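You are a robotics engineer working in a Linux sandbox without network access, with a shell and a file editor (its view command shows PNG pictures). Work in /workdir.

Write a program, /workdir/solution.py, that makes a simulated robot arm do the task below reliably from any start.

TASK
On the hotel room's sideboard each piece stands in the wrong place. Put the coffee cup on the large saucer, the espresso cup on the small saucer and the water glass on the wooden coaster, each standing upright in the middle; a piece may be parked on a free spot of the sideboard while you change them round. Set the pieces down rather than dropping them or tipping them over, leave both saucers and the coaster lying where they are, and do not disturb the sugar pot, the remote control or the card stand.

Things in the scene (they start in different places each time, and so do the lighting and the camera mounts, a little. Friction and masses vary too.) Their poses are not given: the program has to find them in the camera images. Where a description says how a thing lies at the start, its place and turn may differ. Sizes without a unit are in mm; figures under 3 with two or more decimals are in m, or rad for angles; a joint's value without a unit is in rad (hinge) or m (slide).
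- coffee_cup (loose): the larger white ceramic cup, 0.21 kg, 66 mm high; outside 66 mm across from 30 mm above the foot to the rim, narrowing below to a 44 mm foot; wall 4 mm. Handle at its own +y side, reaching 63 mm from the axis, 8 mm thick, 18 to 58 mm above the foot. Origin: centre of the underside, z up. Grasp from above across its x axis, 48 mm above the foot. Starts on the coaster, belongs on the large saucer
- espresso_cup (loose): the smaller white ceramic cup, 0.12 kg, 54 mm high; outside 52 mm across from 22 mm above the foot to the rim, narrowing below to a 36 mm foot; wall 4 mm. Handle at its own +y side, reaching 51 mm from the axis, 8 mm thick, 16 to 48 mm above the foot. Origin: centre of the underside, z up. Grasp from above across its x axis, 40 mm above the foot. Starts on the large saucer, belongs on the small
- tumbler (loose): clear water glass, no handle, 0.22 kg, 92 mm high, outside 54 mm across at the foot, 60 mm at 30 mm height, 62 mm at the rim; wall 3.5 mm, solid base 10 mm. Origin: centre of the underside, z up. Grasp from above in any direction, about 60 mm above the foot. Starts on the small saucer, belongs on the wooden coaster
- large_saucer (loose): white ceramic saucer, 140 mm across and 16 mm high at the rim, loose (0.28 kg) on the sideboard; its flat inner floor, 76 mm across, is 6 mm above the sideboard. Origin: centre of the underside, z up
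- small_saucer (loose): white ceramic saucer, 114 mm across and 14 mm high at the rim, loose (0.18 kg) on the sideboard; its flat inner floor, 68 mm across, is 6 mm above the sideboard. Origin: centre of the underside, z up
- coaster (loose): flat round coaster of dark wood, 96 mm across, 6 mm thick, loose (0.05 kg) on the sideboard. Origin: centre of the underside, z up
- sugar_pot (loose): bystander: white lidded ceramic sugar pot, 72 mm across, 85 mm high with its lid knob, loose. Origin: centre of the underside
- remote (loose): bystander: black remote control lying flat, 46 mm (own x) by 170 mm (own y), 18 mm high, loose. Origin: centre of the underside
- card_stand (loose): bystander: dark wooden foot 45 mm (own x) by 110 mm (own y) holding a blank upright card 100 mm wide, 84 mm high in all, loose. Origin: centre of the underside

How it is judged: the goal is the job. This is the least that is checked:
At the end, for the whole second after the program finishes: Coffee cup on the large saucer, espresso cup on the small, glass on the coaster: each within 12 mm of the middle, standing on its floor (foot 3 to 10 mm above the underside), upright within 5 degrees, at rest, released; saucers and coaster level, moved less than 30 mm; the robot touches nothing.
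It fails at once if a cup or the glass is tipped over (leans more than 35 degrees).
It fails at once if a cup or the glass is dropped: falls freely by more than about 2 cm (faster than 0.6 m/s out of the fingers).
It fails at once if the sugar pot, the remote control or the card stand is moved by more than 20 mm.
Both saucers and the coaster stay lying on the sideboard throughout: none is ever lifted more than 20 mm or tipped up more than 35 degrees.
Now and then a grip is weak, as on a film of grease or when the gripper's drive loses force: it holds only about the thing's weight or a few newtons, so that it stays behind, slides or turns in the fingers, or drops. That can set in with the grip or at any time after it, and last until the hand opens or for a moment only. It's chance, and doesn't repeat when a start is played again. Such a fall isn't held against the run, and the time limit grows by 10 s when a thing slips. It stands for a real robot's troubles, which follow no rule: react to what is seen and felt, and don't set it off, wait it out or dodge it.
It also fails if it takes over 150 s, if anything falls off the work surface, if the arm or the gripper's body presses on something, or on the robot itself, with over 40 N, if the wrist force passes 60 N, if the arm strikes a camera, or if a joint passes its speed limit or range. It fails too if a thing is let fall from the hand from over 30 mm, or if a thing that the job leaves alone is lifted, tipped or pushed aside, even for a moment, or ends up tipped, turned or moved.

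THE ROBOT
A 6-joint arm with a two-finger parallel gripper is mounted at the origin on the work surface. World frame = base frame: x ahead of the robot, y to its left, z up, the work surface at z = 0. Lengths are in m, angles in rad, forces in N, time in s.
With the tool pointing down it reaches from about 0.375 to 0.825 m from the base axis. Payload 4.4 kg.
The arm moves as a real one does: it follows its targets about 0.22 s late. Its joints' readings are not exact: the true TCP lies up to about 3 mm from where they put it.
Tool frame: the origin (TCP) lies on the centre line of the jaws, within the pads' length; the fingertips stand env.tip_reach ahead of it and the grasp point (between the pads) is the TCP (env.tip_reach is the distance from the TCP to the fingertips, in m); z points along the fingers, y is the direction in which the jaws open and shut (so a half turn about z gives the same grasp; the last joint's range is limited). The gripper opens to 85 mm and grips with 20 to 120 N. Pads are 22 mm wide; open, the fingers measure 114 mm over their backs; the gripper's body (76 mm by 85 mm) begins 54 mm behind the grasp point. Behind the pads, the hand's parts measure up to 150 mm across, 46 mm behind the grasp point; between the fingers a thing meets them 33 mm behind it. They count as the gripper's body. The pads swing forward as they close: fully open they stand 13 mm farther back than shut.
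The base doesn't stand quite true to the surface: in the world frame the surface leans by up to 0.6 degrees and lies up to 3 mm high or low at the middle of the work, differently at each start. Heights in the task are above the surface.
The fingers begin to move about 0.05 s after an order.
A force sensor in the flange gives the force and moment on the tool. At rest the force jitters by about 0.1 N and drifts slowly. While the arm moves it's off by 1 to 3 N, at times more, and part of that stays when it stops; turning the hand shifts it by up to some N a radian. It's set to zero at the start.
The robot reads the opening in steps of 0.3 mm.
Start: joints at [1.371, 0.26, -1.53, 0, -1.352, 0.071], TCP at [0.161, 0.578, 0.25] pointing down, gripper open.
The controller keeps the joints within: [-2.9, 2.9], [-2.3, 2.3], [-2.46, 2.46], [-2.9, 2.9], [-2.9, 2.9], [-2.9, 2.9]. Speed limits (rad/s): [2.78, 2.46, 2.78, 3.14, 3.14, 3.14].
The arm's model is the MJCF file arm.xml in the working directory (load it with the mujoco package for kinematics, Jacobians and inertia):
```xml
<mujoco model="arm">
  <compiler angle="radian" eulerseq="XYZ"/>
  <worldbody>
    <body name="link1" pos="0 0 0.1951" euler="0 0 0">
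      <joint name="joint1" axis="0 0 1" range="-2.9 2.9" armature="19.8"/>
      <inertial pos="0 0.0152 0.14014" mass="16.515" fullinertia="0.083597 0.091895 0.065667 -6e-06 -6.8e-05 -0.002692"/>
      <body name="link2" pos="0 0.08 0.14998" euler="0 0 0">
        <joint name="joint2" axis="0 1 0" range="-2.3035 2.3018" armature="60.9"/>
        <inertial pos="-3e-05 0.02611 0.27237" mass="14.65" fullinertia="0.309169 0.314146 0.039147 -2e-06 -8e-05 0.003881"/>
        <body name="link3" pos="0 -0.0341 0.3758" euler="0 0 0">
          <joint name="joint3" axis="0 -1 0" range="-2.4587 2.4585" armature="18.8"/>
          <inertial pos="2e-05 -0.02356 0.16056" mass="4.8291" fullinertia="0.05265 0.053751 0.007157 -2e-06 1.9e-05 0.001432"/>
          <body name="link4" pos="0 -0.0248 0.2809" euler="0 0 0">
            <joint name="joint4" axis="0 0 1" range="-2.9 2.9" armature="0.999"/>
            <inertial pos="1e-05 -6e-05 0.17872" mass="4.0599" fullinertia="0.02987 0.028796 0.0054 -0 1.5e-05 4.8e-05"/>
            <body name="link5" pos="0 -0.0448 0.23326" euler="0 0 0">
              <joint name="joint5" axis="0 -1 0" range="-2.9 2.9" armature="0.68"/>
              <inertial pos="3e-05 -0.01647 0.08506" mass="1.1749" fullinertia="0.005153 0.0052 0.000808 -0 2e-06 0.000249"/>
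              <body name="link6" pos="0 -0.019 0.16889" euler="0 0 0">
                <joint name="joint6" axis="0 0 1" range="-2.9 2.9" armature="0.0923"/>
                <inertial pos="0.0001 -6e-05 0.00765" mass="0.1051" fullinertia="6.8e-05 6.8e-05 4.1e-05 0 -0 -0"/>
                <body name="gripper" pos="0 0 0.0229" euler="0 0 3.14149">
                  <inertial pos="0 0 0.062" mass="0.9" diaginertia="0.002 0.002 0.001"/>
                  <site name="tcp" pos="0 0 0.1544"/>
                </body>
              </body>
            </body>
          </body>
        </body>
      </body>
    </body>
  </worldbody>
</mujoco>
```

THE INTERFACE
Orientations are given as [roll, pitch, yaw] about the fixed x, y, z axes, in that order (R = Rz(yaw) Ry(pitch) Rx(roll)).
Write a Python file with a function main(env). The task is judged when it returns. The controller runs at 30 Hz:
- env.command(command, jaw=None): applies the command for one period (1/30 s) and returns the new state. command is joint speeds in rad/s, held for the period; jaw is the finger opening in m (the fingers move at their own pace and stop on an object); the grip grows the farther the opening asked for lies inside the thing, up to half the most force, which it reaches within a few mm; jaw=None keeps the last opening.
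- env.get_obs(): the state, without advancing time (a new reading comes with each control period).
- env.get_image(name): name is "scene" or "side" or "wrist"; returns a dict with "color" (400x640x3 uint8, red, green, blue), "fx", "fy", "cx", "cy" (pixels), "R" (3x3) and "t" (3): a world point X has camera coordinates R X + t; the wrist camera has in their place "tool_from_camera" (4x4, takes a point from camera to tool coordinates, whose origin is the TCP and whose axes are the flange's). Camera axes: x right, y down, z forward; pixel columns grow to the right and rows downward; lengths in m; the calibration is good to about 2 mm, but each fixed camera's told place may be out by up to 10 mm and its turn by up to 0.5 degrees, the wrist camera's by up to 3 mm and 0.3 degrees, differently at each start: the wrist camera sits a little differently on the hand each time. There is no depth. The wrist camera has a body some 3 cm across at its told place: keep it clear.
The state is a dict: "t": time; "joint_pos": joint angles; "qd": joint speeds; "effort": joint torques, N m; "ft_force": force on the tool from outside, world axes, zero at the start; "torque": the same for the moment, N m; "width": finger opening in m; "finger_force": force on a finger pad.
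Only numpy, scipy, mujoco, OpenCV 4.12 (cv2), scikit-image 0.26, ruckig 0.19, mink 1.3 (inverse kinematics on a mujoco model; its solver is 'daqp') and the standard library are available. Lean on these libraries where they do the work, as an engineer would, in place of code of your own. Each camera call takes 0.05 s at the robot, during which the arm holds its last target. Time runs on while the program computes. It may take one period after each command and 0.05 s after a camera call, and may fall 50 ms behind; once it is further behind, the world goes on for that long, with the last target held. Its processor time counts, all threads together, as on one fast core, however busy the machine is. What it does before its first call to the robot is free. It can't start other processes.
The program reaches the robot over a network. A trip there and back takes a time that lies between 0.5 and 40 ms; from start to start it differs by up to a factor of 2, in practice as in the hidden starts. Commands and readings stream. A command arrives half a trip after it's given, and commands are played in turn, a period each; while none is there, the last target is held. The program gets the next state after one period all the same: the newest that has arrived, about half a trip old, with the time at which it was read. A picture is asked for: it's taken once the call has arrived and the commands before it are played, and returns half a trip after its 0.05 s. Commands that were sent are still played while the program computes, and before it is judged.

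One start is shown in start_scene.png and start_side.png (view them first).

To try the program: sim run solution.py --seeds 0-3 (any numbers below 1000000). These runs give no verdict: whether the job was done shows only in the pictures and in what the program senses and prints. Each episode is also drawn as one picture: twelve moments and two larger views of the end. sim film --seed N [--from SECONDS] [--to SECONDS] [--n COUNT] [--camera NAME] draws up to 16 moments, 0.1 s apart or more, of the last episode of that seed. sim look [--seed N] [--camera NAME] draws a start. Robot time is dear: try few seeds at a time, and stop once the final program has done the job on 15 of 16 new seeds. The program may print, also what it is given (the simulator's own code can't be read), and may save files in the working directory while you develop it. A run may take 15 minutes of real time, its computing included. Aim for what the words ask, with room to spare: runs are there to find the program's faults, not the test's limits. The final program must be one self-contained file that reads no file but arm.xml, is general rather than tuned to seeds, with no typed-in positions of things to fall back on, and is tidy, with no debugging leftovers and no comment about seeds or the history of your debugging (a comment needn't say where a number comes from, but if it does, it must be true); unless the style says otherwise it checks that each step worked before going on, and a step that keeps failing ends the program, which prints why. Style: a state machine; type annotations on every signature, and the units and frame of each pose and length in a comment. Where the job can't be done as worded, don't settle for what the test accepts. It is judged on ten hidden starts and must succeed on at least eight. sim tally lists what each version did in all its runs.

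```bash
cd /workdir; ls -la; cat arm.xml | head -5; sim --help; nproc; python -V
```

View /workdir/start_scene.png

View /workdir/start_side.png

```text
total 708
drwxr-xr-x  3 agent agent   4096 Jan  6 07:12 .
drwxr-xr-x 23 root  root    4096 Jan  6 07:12 ..
-rw-r--r--  1 agent agent   2074 Jan  1  1970 arm.xml
drwxr-xr-x  2 agent agent   4096 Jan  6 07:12 pics
-rw-r--r--  1 agent agent 335585 Jan  1  1970 start_scene.png
-rw-r--r--  1 agent agent 370328 Jan  1  1970 start_side.png
<mujoco model="arm">
  <compiler angle="radian" eulerseq="XYZ"/>
  <worldbody>
    <body name="link1" pos="0 0 0.1951" euler="0 0 0">
      <joint name="joint1" axis="0 0 1" range="-2.9 2.9" armature="19.8"/>
usage: sim [-h] {run,look,film,tally} ...

positional arguments:
  {run,look,film,tally}

options:
  -h, --help            show this help message and exit
4
Python 3.13.15
```

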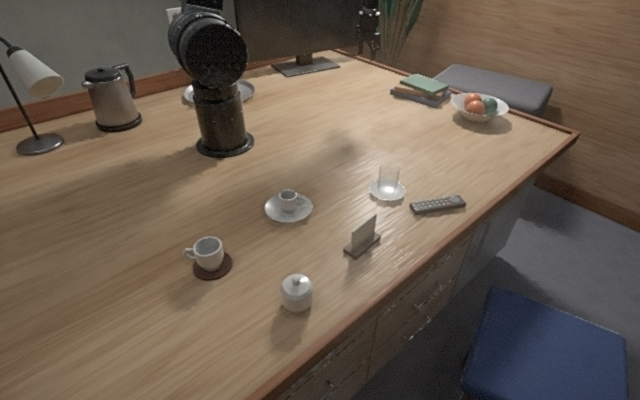

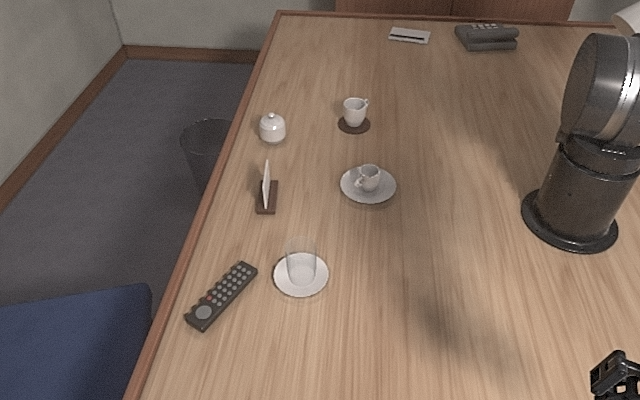

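```bash
cd /workdir; for c in run look film tally; do sim $c --help; done; ls pics; sim tally; pip list 2>/dev/null
```

```text
usage: sim run [-h] [--seeds SEEDS] [--film] program

positional arguments:
  program

options:
  -h, --help     show this help message and exit
  --seeds SEEDS
  --film
usage: sim look [-h] [--seed SEED] [--camera CAMERA]

options:
  -h, --help       show this help message and exit
  --seed SEED
  --camera CAMERA
usage: sim film [-h] [--seed SEED] [--from START] [--to STOP] [--n N]
                [--camera CAMERA]

options:
  -h, --help       show this help message and exit
  --seed SEED
  --from START
  --to STOP
  --n N
  --camera CAMERA
usage: sim tally [-h] [program]

positional arguments:
  program

options:
  -h, --help  show this help message and exit
no runs yet
```

```bash
cd /workdir; for s in 1 2 3 4 5 6; do time sim look --seed $s; done; ls pics; sim look --seed 1 --camera wrist
```

```text
picture: /workdir/pics/look_1.png
picture: /workdir/pics/look_2.png
picture: /workdir/pics/look_3.png
picture: /workdir/pics/look_4.png
picture: /workdir/pics/look_5.png
picture: /workdir/pics/look_6.png
look_1.png
look_2.png
look_3.png
look_4.png
look_5.png
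look_6.png
picture: /workdir/pics/look_7.png

real	0m2.003s
user	0m0.023s
sys	0m0.012s

real	0m2.010s
user	0m0.026s
sys	0m0.008s

real	0m1.851s
user	0m0.021s
sys	0m0.016s

real	0m2.238s
user	0m0.030s
sys	0m0.011s

real	0m1.954s
user	0m0.027s
sys	0m0.009s

real	0m2.062s
user	0m0.029s
sys	0m0.005s
```

```bash
cd /workdir; python -c "
import cv2,numpy as np
ims=[cv2.imread(f'pics/look_{i}.png') for i in range(1,8)]
print([i.shape for i in ims])
cv2.imwrite('m.png',np.vstack([np.hstack(ims[i:i+2]) for i in (0,2,4)]))"
```

View /workdir/m.png

View /workdir/pics/look_7.png

```text
[(400, 640, 3), (400, 640, 3), (400, 640, 3), (400, 640, 3), (400, 640, 3), (400, 640, 3), (400, 640, 3)]
```

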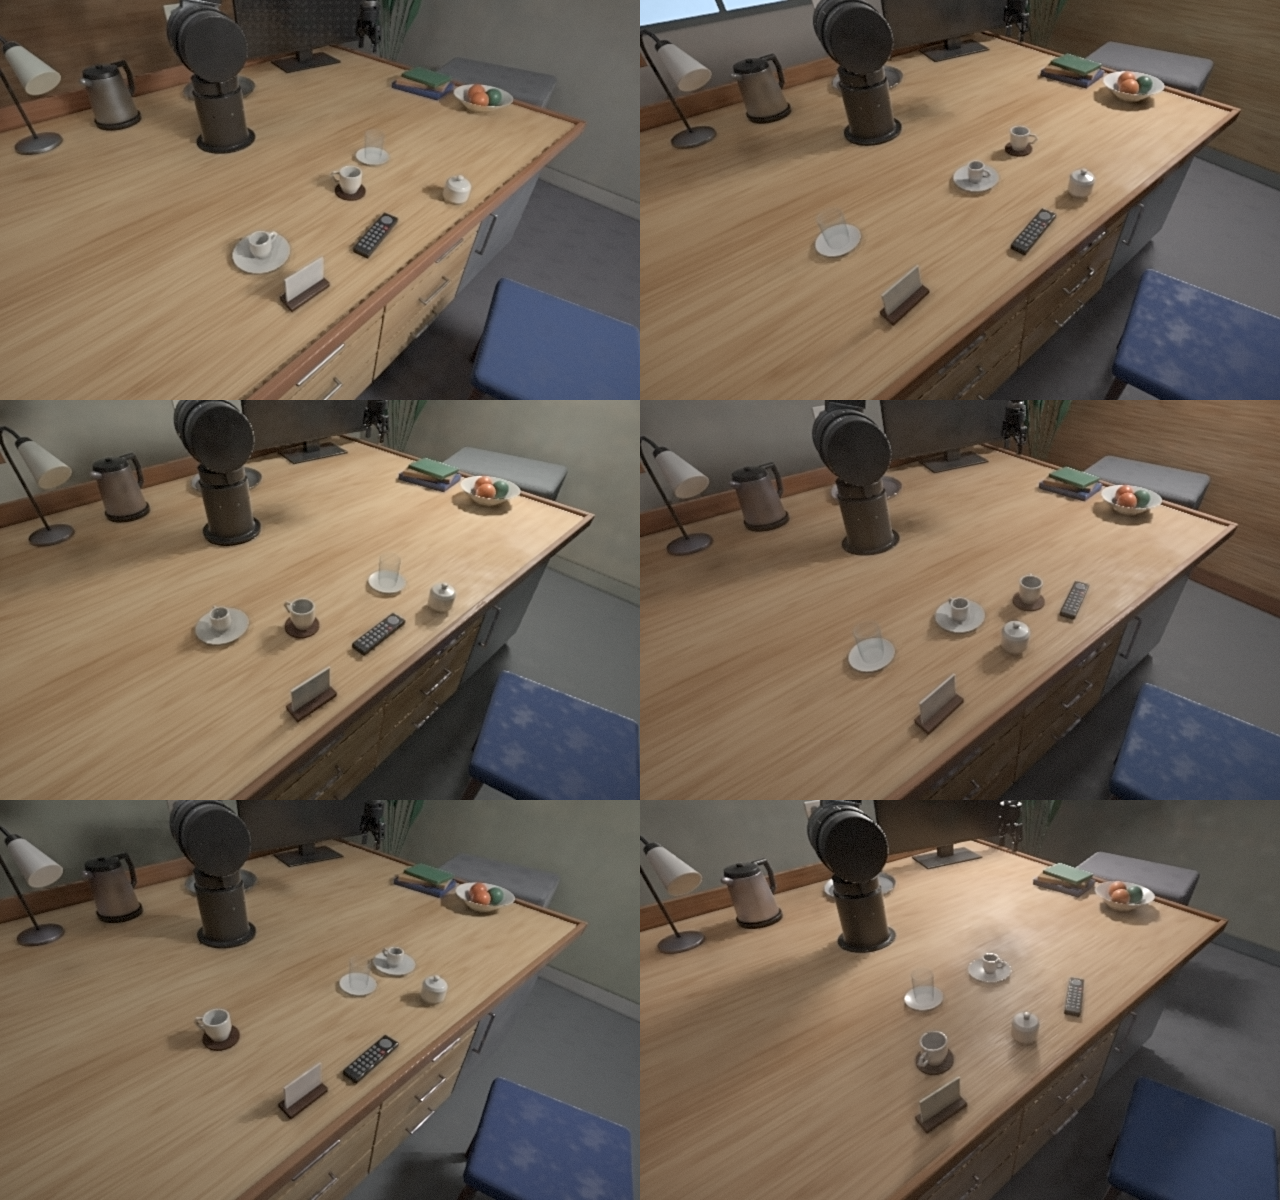

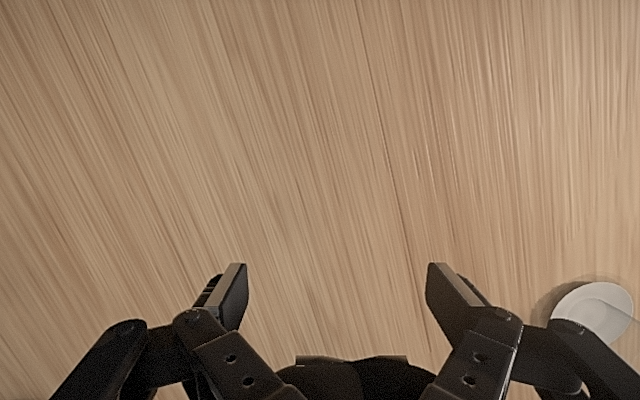

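```bash
cd /workdir; mkdir -p dev data; cat > dev/cal.py <<'E'
import numpy as np, pickle, os
def main(env):
    np.set_printoptions(precision=4,suppress=True)
    print(env.tip_reach, env.get_obs(), [a for a in dir(env) if not a.startswith('_')])
    d={}
    for n in ('scene','side','wrist'):
        im=env.get_image(n); d[n]=im
        print(n,{k:v for k,v in im.items() if k!='color'})
        if 'R' in im: print(-np.array(im['R']).T@im['t'])
    print(os.getcwd())
    pickle.dump(d,open('data/cal.pkl','wb'))
E
time sim run dev/cal.py --seeds 0; ls data pics
```

```text
seed 0: ran (1.46 s)
  peaks (forces smoothed over 0.04 s; joint_speed as a share of its limit): {'wrist_N': 0.04, 'joint_speed': 0.0}
  printed:
    0.019 {'t': 0.0, 'joint_pos': array([ 1.3712,  0.2605, -1.5304,  0.0001, -1.3517,  0.0713]), 'qd': array([ 0.0004, -0.0003, -0.0003, -0.0003, -0.0016, -0.0001]), 'effort': array([  0.0274, -56.987 ,  46.546 ,  -1.3117,  -0.0215,   0.0052]), 'ft_force': array([0., 0., 0.]), 'torque': array([-0.    , -0.0005,  0.0003]), 'finger_force': 0.0, 'width': 0.085425} ['MotionError', 'command', 'get_image', 'get_obs', 'tip_reach']
    scene {'fx': 369.5811391693648, 'fy': 369.5811391693648, 'cx': 327.16187264727506, 'cy': 202.74456969087876, 'R': array([[ 0.6661,  0.7459,  0.007 ],
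           [ 0.4867, -0.4274, -0.7619],
           [-0.5652,  0.5109, -0.6477]]), 't': array([-0.3636, -0.2514,  1.393 ])}
    [ 1.1519 -0.5479  0.7133]
    side {'fx': 478.77332938559545, 'fy': 478.77332938559545, 'cx': 325.9847557616414, 'cy': 190.2070008901287, 'R': array([[-0.9947, -0.1012,  0.0179],
           [-0.0821,  0.677 , -0.7314],
           [ 0.0619, -0.729 , -0.6817]]), 't': array([0.5714, 0.0935, 1.1092])}
    [0.5074 0.8032 0.8142]
    wrist {'fx': 301.03953395299754, 'fy': 301.03953395299754, 'cx': 317.8391233243102, 'cy': 208.82278877574532, 'tool_from_camera': array([[-0.0011, -0.9588, -0.2839,  0.0726],
           [ 1.    , -0.0014,  0.0007, -0.0116],
           [-0.0011, -0.2839,  0.9588, -0.1234],
           [ 0.    ,  0.    ,  0.    ,  1.    ]])}
    /workdir
1 run
data:
cal.pkl

pics:
look_1.png
look_2.png
look_3.png
look_4.png
look_5.png
look_6.png
look_7.png

real	0m3.500s
user	0m0.028s
sys	0m0.005s
```

```bash
cd /workdir; cat > dev/k.py <<'E'
import mujoco, numpy as np, mink, time
from scipy.spatial.transform import Rotation as R
np.set_printoptions(precision=3,suppress=True)
m=mujoco.MjModel.from_xml_path('arm.xml'); d=mujoco.MjData(m)
d.qpos[:]=[1.371, 0.26, -1.53, 0, -1.352, 0.071]; mujoco.mj_kinematics(m,d)
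print(d.site_xpos[0], d.site_xmat[0].reshape(3,3), R.from_matrix(d.site_xmat[0].reshape(3,3)).as_euler('xyz'))
c=mink.Configuration(m); t=mink.FrameTask('tcp','site',1,1)
for p in [(0.55,0,0.3,np.pi),(0.55,0,0.3,np.pi+1),(0.55,0,.4,np.pi),(0.375,0,.05,np.pi),(0.33,0,.05,np.pi),(0.3,0,.05,np.pi),(0.375,0,.3,np.pi),(0.3,0,.3,np.pi),(0.75,0,.3,np.pi),(0.8,0,.25,np.pi)]:
    c.update(np.array([0, 0.26, -1.53, 0, -1.352, 0.071]))
    t.set_target(mink.SE3.from_rotation_and_translation(mink.SO3.from_rpy_radians(np.pi,0,p[3]),np.array(p[:3])))
    t0=time.time()
    for i in range(20): c.integrate_inplace(mink.solve_ik(c,[t],1.0,'daqp',damping=1e-6),1.0)
    print(p,c.q,np.linalg.norm(t.compute_error(c)),(time.time()-t0)/20)
E
python dev/k.py
```

```text
[0.161 0.578 0.25 ] [[ 0.267  0.964 -0.   ]
 [ 0.964 -0.267 -0.   ]
 [-0.     0.    -1.   ]] [3.142 0.    1.3  ]
(0.55, 0, 0.3, 3.141592653589793) [-0.17   0.088 -1.633  0.051 -1.419  2.9  ] 0.14376732166362127 0.0001848578453063965
(0.55, 0, 0.3, 4.141592653589793) [ 0.078  0.105 -1.608  0.    -1.429  2.219] 0.0 0.00015348196029663086
(0.55, 0, 0.4, 3.141592653589793) [-0.176  0.072 -1.454  0.04  -1.614  2.9  ] 0.14779104731275813 0.00015325546264648436
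(0.375, 0, 0.05, 3.141592653589793) [-0.164 -0.06  -2.325  0.072 -0.876  2.9  ] 0.10623687517391397 0.00015276670455932617
(0.33, 0, 0.05, 3.141592653589793) [-0.175 -0.195 -2.441  0.064 -0.895  2.9  ] 0.10049932879728654 0.00015310049057006835
(0.3, 0, 0.05, 3.141592653589793) [-0.18  -0.228 -2.459  0.06  -0.918  2.9  ] 0.098912681568642 0.0001536130905151367
(0.375, 0, 0.3, 3.141592653589793) [-0.2   -0.391 -2.053  0.04  -1.479  2.9  ] 0.11717326418179327 0.00015306472778320312
(0.3, 0, 0.3, 3.141592653589793) [-0.214 -0.624 -2.202  0.033 -1.564  2.9  ] 0.10423698721251122 0.0001499176025390625
(0.75, 0, 0.3, 3.141592653589793) [-0.143  0.626 -0.963  0.048 -1.547  2.9  ] 0.17224240356097095 0.0001520991325378418
(0.8, 0, 0.25, 3.141592653589793) [-0.135  0.79  -0.82   0.05  -1.525  2.9  ] 0.17711358936476107 0.00015181303024291992
```

```bash
cd /workdir; cat > dev/core.py <<'E'
import numpy as np, mujoco, mink, ruckig, pickle, time, cv2
DT=1/30
class Arm:
    def __init__(s, env):
        s.env=env; s.m=mujoco.MjModel.from_xml_path('arm.xml'); s.d=mujoco.MjData(s.m)
        s.c=mink.Configuration(s.m); s.task=mink.FrameTask('tcp','site',1,1)
        s.obs=env.get_obs(); s.q=np.array(s.obs['joint_pos']); s.c.update(s.q)
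        T=s.fk(s.q); s.pose=np.r_[T[:3,3],np.arctan2(T[1,0],T[0,0])]; s.log=[]; s.jaw=0.085
    def fk(s,q):
        s.d.qpos[:]=q; mujoco.mj_kinematics(s.m,s.d); T=np.eye(4); T[:3,:3]=s.d.site_xmat[0].reshape(3,3); T[:3,3]=s.d.site_xpos[0]; return T
    def step(s,p):
        s.task.set_target(mink.SE3.from_rotation_and_translation(mink.SO3.from_rpy_radians(np.pi,0,p[3]),np.array(p[:3])))
        for i in range(2): s.c.integrate_inplace(mink.solve_ik(s.c,[s.task],1.0,'daqp',damping=1e-6),1.0)
        v=np.clip((s.c.q-s.q)/DT,-1.8,1.8); s.obs=s.env.command(v,s.jaw); s.q=s.q+v*DT; s.pose=np.array(p)
        o=s.obs; s.log.append(np.r_[o['t'],p,s.fk(o['joint_pos'])[:3,3],o['ft_force'],o['torque'],o['width'],o['finger_force'],s.q-o['joint_pos']])
    def move(s,p,v=0.35,a=0.8):
        o=ruckig.Ruckig(4,DT); i=ruckig.InputParameter(4); out=ruckig.OutputParameter(4)
        i.current_position=list(s.pose); i.target_position=list(p); i.max_velocity=[v,v,v,1.2]; i.max_acceleration=[a,a,a,3]; i.max_jerk=[5,5,5,15]
        i.synchronization=ruckig.Synchronization.Phase
        while True:
            r=o.update(i,out); s.step(out.new_position); out.pass_to_input(i)
            if r!=ruckig.Result.Working: break
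    def wait(s,t):
        for i in range(int(t*30)): s.step(s.pose)
    def snap(s):
        im=s.env.get_image('wrist'); im['T']=s.fk(s.env.get_obs()['joint_pos']); return im
E
cat dev/core.py > dev/survey.py; cat >> dev/survey.py <<'E'
def main(env):
    a=Arm(env); D={'scene':env.get_image('scene'),'side':env.get_image('side'),'w':[]}
    for p in [(0.6,0.2,0.3,0),(0.6,0,0.3,0),(0.6,-0.2,0.3,0),(0.58,-0.2,0.18,0),(0.58,0,0.18,0),(0.58,0.2,0.18,0)]:
        a.move(p); a.wait(0.5); D['w'].append(a.snap())
    D['log']=np.array(a.log)
    import glob
    pickle.dump(D,open('data/s_%d.pkl'%int(D['scene']['fx']*1000+D['scene']['t'][0]*1e6),'wb'))
    print(int(D['scene']['fx']*1000+D['scene']['t'][0]*1e6))
E
time sim run dev/survey.py --seeds 1-4; ls data pics
```

```text
seed 1: ran (12.34 s)
  peaks (forces smoothed over 0.04 s; joint_speed as a share of its limit): {'wrist_N': 1.26, 'joint_speed': 0.3}
  printed:
    -9979
seed 2: ran (12.34 s)
  peaks (forces smoothed over 0.04 s; joint_speed as a share of its limit): {'wrist_N': 1.25, 'joint_speed': 0.3}
  printed:
    9967
seed 3: ran (12.34 s)
  peaks (forces smoothed over 0.04 s; joint_speed as a share of its limit): {'wrist_N': 1.22, 'joint_speed': 0.3}
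  printed:
    11578
seed 4: ran (12.34 s)
  peaks (forces smoothed over 0.04 s; joint_speed as a share of its limit): {'wrist_N': 1.22, 'joint_speed': 0.3}
  printed:
    11339
seed 1 drawn, picture: /workdir/pics/film_5_1.png
seed 2 drawn, picture: /workdir/pics/film_5_2.png
seed 3 drawn, picture: /workdir/pics/film_5_3.png
seed 4 drawn, picture: /workdir/pics/film_5_4.png
4 run
data:
cal.pkl
s_-9979.pkl
s_11339.pkl
s_11578.pkl
s_9967.pkl

pics:
film_5_1.png
film_5_2.png
film_5_3.png
film_5_4.png
look_1.png
look_2.png
look_3.png
look_4.png
look_5.png
look_6.png
look_7.png

real	0m13.089s
user	0m0.022s
sys	0m0.011s
```

```bash
cd /workdir; mv data/s_-9979.pkl data/s1.pkl; mv data/s_9967.pkl data/s2.pkl; mv data/s_11578.pkl data/s3.pkl; mv data/s_11339.pkl data/s4.pkl
cat > dev/v.py <<'E'
import pickle,cv2,numpy as np
np.set_printoptions(precision=4,suppress=True,linewidth=200)
for s in (1,2,3,4):
    D=pickle.load(open(f'data/s{s}.pkl','rb'))
    w=[i['color'][...,::-1] for i in D['w']]
    cv2.imwrite(f'm{s}.png',np.vstack([np.hstack([w[i],w[5-i]]) for i in range(3)]))
    print(D['w'][0]['tool_from_camera'],D['w'][0]['fx'])
L=D['log']; print(L[::8][:,[0,1,2,3,5,6,7,8,9,10,11,12,13]]); print(L[-1,-6:])
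E
python dev/v.py
```

View /workdir/m1.png

View /workdir/m4.png

```text
[[-0.0011 -0.9588 -0.2839  0.0726]
 [ 1.     -0.0014  0.0007 -0.0116]
 [-0.0011 -0.2839  0.9588 -0.1234]
 [ 0.      0.      0.      1.    ]] 301.03953395299754
[[-0.0011 -0.9588 -0.2839  0.0726]
 [ 1.     -0.0014  0.0007 -0.0116]
 [-0.0011 -0.2839  0.9588 -0.1234]
 [ 0.      0.      0.      1.    ]] 301.03953395299754
[[-0.0011 -0.9588 -0.2839  0.0726]
 [ 1.     -0.0014  0.0007 -0.0116]
 [-0.0011 -0.2839  0.9588 -0.1234]
 [ 0.      0.      0.      1.    ]] 301.03953395299754
[[-0.0011 -0.9588 -0.2839  0.0726]
 [ 1.     -0.0014  0.0007 -0.0116]
 [-0.0011 -0.2839  0.9588 -0.1234]
 [ 0.      0.      0.      1.    ]] 301.03953395299754
[[ 0.1333  0.1605  0.5778  0.2497  0.1604  0.5778  0.2497  0.0684  0.1343  0.0421  0.0004 -0.0004 -0.0037]
 [ 0.4     0.1806  0.5605  0.252   0.1614  0.5777  0.2506 -0.7982  0.8574 -0.1268  0.0421  0.0314 -0.    ]
 [ 0.6667  0.2542  0.4972  0.2604  0.1956  0.5491  0.2541 -0.3759  0.8582  0.2588  0.0569  0.0516  0.007 ]
 [ 0.9333  0.3475  0.417   0.2711  0.276   0.485   0.2662 -0.04    3.0925 -0.262   0.0791  0.0001 -0.0035]
 [ 1.2     0.4409  0.3368  0.2818  0.3676  0.4043  0.2763 -0.6535  2.1122 -0.9868  0.0773  0.003  -0.008 ]
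 [ 1.4667  0.5331  0.2575  0.2923  0.458   0.3221  0.2882  0.1549  3.4873 -1.6328  0.0919  0.0292 -0.0232]
 [ 1.7333  0.5913  0.2075  0.299   0.5445  0.2474  0.2971  1.0491  2.4362 -1.0804  0.0677 -0.0423 -0.0229]
 [ 2.      0.6     0.2     0.3     0.5908  0.2062  0.2992  1.2563  2.9931  0.4209  0.0695 -0.0548 -0.0293]
 [ 2.2667  0.6     0.2     0.3     0.5983  0.2018  0.302  -0.0004  4.3806 -0.3665  0.1344  0.0006 -0.0337]
 [ 2.5833  0.6     0.1998  0.3     0.5998  0.2006  0.3011  0.5104  4.4718 -0.0407  0.132  -0.0092 -0.0371]
 [ 2.85    0.6     0.1735  0.3     0.6011  0.1969  0.3003  0.4314  4.9466 -0.1363  0.1541 -0.0071 -0.0339]
 [ 3.1167  0.6     0.0953  0.3     0.6     0.1566  0.2987  0.448   5.4463  0.3963  0.1714 -0.0252 -0.0368]
 [ 3.3833  0.6     0.0213  0.3     0.5998  0.0772  0.3025  2.2104  4.7143  0.1377  0.1132 -0.0347 -0.0358]
 [ 3.65    0.6     0.0001  0.3     0.5994  0.0157  0.302   0.387   4.0442 -1.2962  0.0854 -0.0215 -0.0403]
 [ 3.9167  0.6     0.      0.3     0.6     0.0022  0.3006  0.4686  4.5413 -0.2142  0.1373 -0.0208 -0.0429]
 [ 4.1833  0.6     0.      0.3     0.6001  0.001   0.3002  0.2874  3.8614  0.35    0.1151 -0.0066 -0.0399]
 [ 4.5083  0.6    -0.0103  0.3     0.6002 -0.0004  0.3003  1.1328  4.2497 -0.339   0.1366 -0.0257 -0.0334]
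 [ 4.775   0.6    -0.0711  0.3     0.5998 -0.022   0.3009  1.328   4.5525  0.2605  0.179  -0.0195 -0.0451]
 [ 5.0417  0.6    -0.1566  0.3     0.5976 -0.0905  0.3014  0.6038  4.3314 -0.4533  0.1188  0.0054 -0.0341]
 [ 5.3083  0.6    -0.1977  0.3     0.5997 -0.1664  0.3008  0.5292  3.6039 -0.1299  0.0756 -0.0136 -0.0358]
 [ 5.575   0.6    -0.2     0.3     0.6    -0.1963  0.3001  0.8462  3.7933 -0.4394  0.102  -0.0187 -0.0428]
 [ 5.8417  0.6    -0.2     0.3     0.6004 -0.1985  0.3011  0.5774  4.3506 -0.2561  0.1297 -0.0144 -0.0369]
 [ 6.1583  0.5997 -0.2     0.298   0.6003 -0.1998  0.3007  0.7129  3.8926 -0.814   0.1195 -0.0207 -0.0345]
 [ 6.425   0.5931 -0.2     0.2587  0.602  -0.2008  0.2967  0.6792  3.8571  0.6862  0.1057 -0.027  -0.0329]
 [ 6.6917  0.5829 -0.2     0.1975  0.5918 -0.2003  0.2463  0.8283  3.3442 -0.2299  0.103  -0.0183 -0.024 ]
 [ 6.9583  0.58   -0.2     0.18    0.5816 -0.1998  0.1955  1.1284  3.2426  0.0123  0.1014 -0.0105 -0.0213]
 [ 7.225   0.58   -0.2     0.18    0.5809 -0.2001  0.1823  0.8267  3.6551  0.222   0.1171 -0.0253 -0.0285]
 [ 7.4917  0.58   -0.2     0.18    0.5806 -0.2001  0.1809  0.665   3.8466 -0.1856  0.1167 -0.0177 -0.0304]
 [ 7.8083  0.58   -0.1852  0.18    0.5801 -0.1999  0.18    1.3204  3.7524 -0.3319  0.1169 -0.0405 -0.0329]
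 [ 8.075   0.58   -0.118   0.18    0.5788 -0.1738  0.1761  0.4031  1.9415 -0.8423  0.0414 -0.018  -0.0287]
 [ 8.3417  0.58   -0.0351  0.18    0.5806 -0.0995  0.1803  0.3144  3.9582  0.0707  0.096  -0.016  -0.0192]
 [ 8.6083  0.58   -0.001   0.18    0.5802 -0.0278  0.1808  0.5097  3.4571 -0.5471  0.1501 -0.0139 -0.0275]
 [ 8.875   0.58   -0.      0.18    0.5801 -0.0033  0.1804  0.6913  3.3071  0.1413  0.1171 -0.0141 -0.0255]
 [ 9.1417  0.58   -0.      0.18    0.5802 -0.0013  0.1804  0.9698  2.9707  0.3737  0.0972 -0.0202 -0.0242]
 [ 9.4583  0.58    0.0039  0.18    0.5802 -0.0001  0.1804  0.3015  2.9536  0.5278  0.0897  0.0001 -0.0297]
 [ 9.725   0.58    0.0508  0.18    0.58    0.0123  0.1804  0.4562  2.8648 -0.0904  0.0503 -0.0195 -0.0274]
 [ 9.9917  0.58    0.1375  0.18    0.5779  0.0698  0.1806 -0.4674  2.5217  0.8456  0.0706  0.006  -0.03  ]
 [10.2583  0.58    0.1928  0.18    0.5807  0.1508  0.1811  0.7265  4.3756  0.3218  0.1366  0.0056 -0.0264]
 [10.525   0.58    0.2     0.18    0.5797  0.1934  0.1797  0.0709  4.2233 -0.7502  0.147  -0.0023 -0.0354]
 [10.7917  0.58    0.2     0.18    0.5806  0.1984  0.1808  0.2437  3.294  -0.6866  0.1093 -0.0104 -0.0336]]
[ 0.0013  0.0027  0.0004 -0.0001 -0.0006  0.0002]
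```

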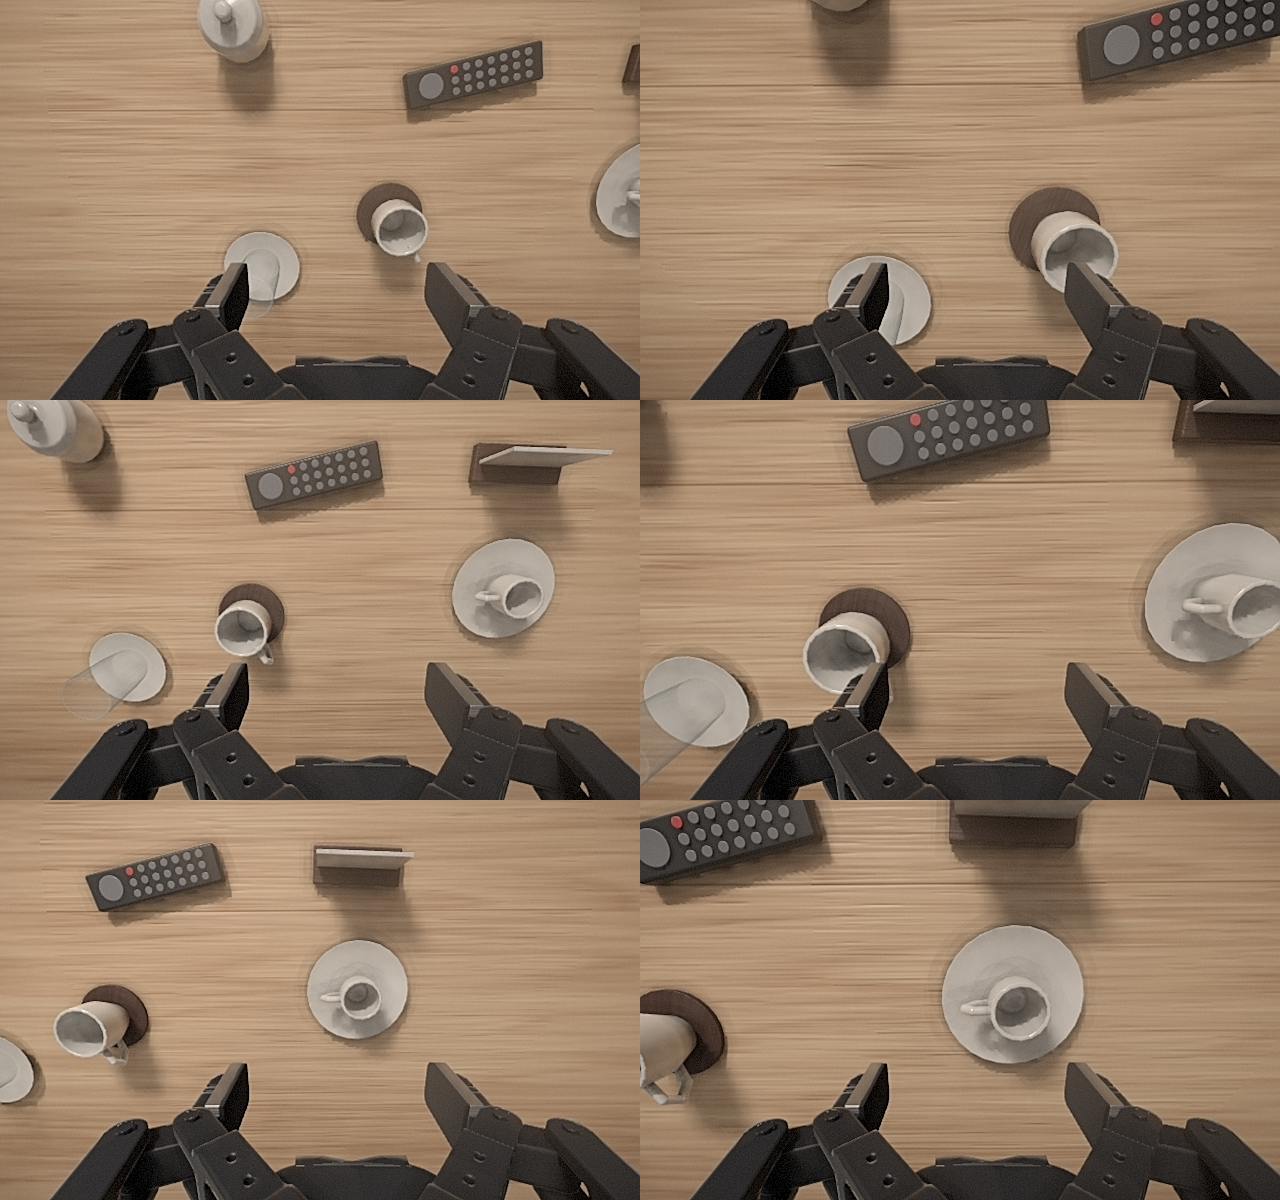

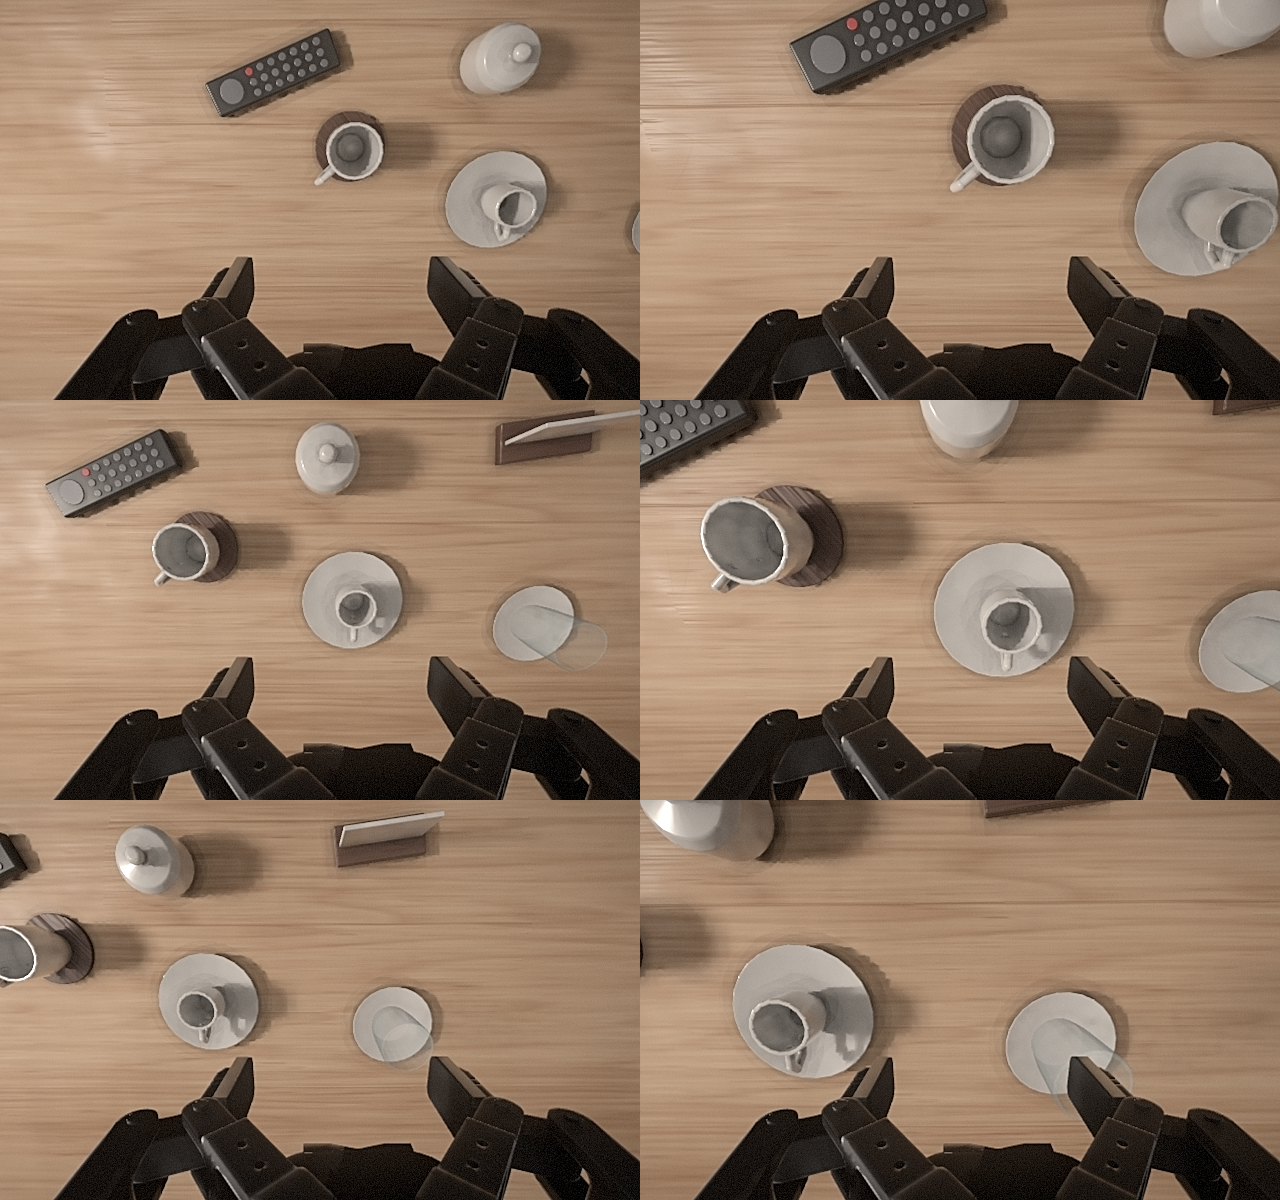

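```bash
cd /workdir; cat > dev/v2.py <<'E'
import pickle,cv2,numpy as np
def P(im):
    K=np.array([[im['fx'],0,im['cx']],[0,im['fy'],im['cy']],[0,0,1]])
    if 'R' in im: return K@np.c_[im['R'],im['t']]
    return K@np.linalg.inv(im['T']@im['tool_from_camera'])[:3]
def rect(im,img,z=0):
    A=np.array([[0,-.002,.9],[-.002,0,.5],[0,0,z],[0,0,1]])
    return cv2.warpPerspective(img,P(im)@A,(500,320),flags=cv2.WARP_INVERSE_MAP|cv2.INTER_LINEAR)
rows=[]
for s in (2,3):
    D=pickle.load(open(f'data/s{s}.pkl','rb'))
    ims=[D['scene'],D['side'],D['w'][1]]
    rows.append(np.hstack([rect(i,i['color'][...,::-1].copy(),.01) for i in ims]))
    r=[]
    for i in ims:
        c=cv2.GaussianBlur(i['color'].astype(np.float32),(0,0),.8)+4
        ch=np.log(c[...,0]/c[...,2])
        r.append(cv2.cvtColor(np.clip(rect(i,ch,.01)*330,0,255).astype(np.uint8),cv2.COLOR_GRAY2BGR))
    rows.append(np.hstack(r))
cv2.imwrite('m.png',np.vstack(rows))
E
python dev/v2.py
```

View /workdir/m.png

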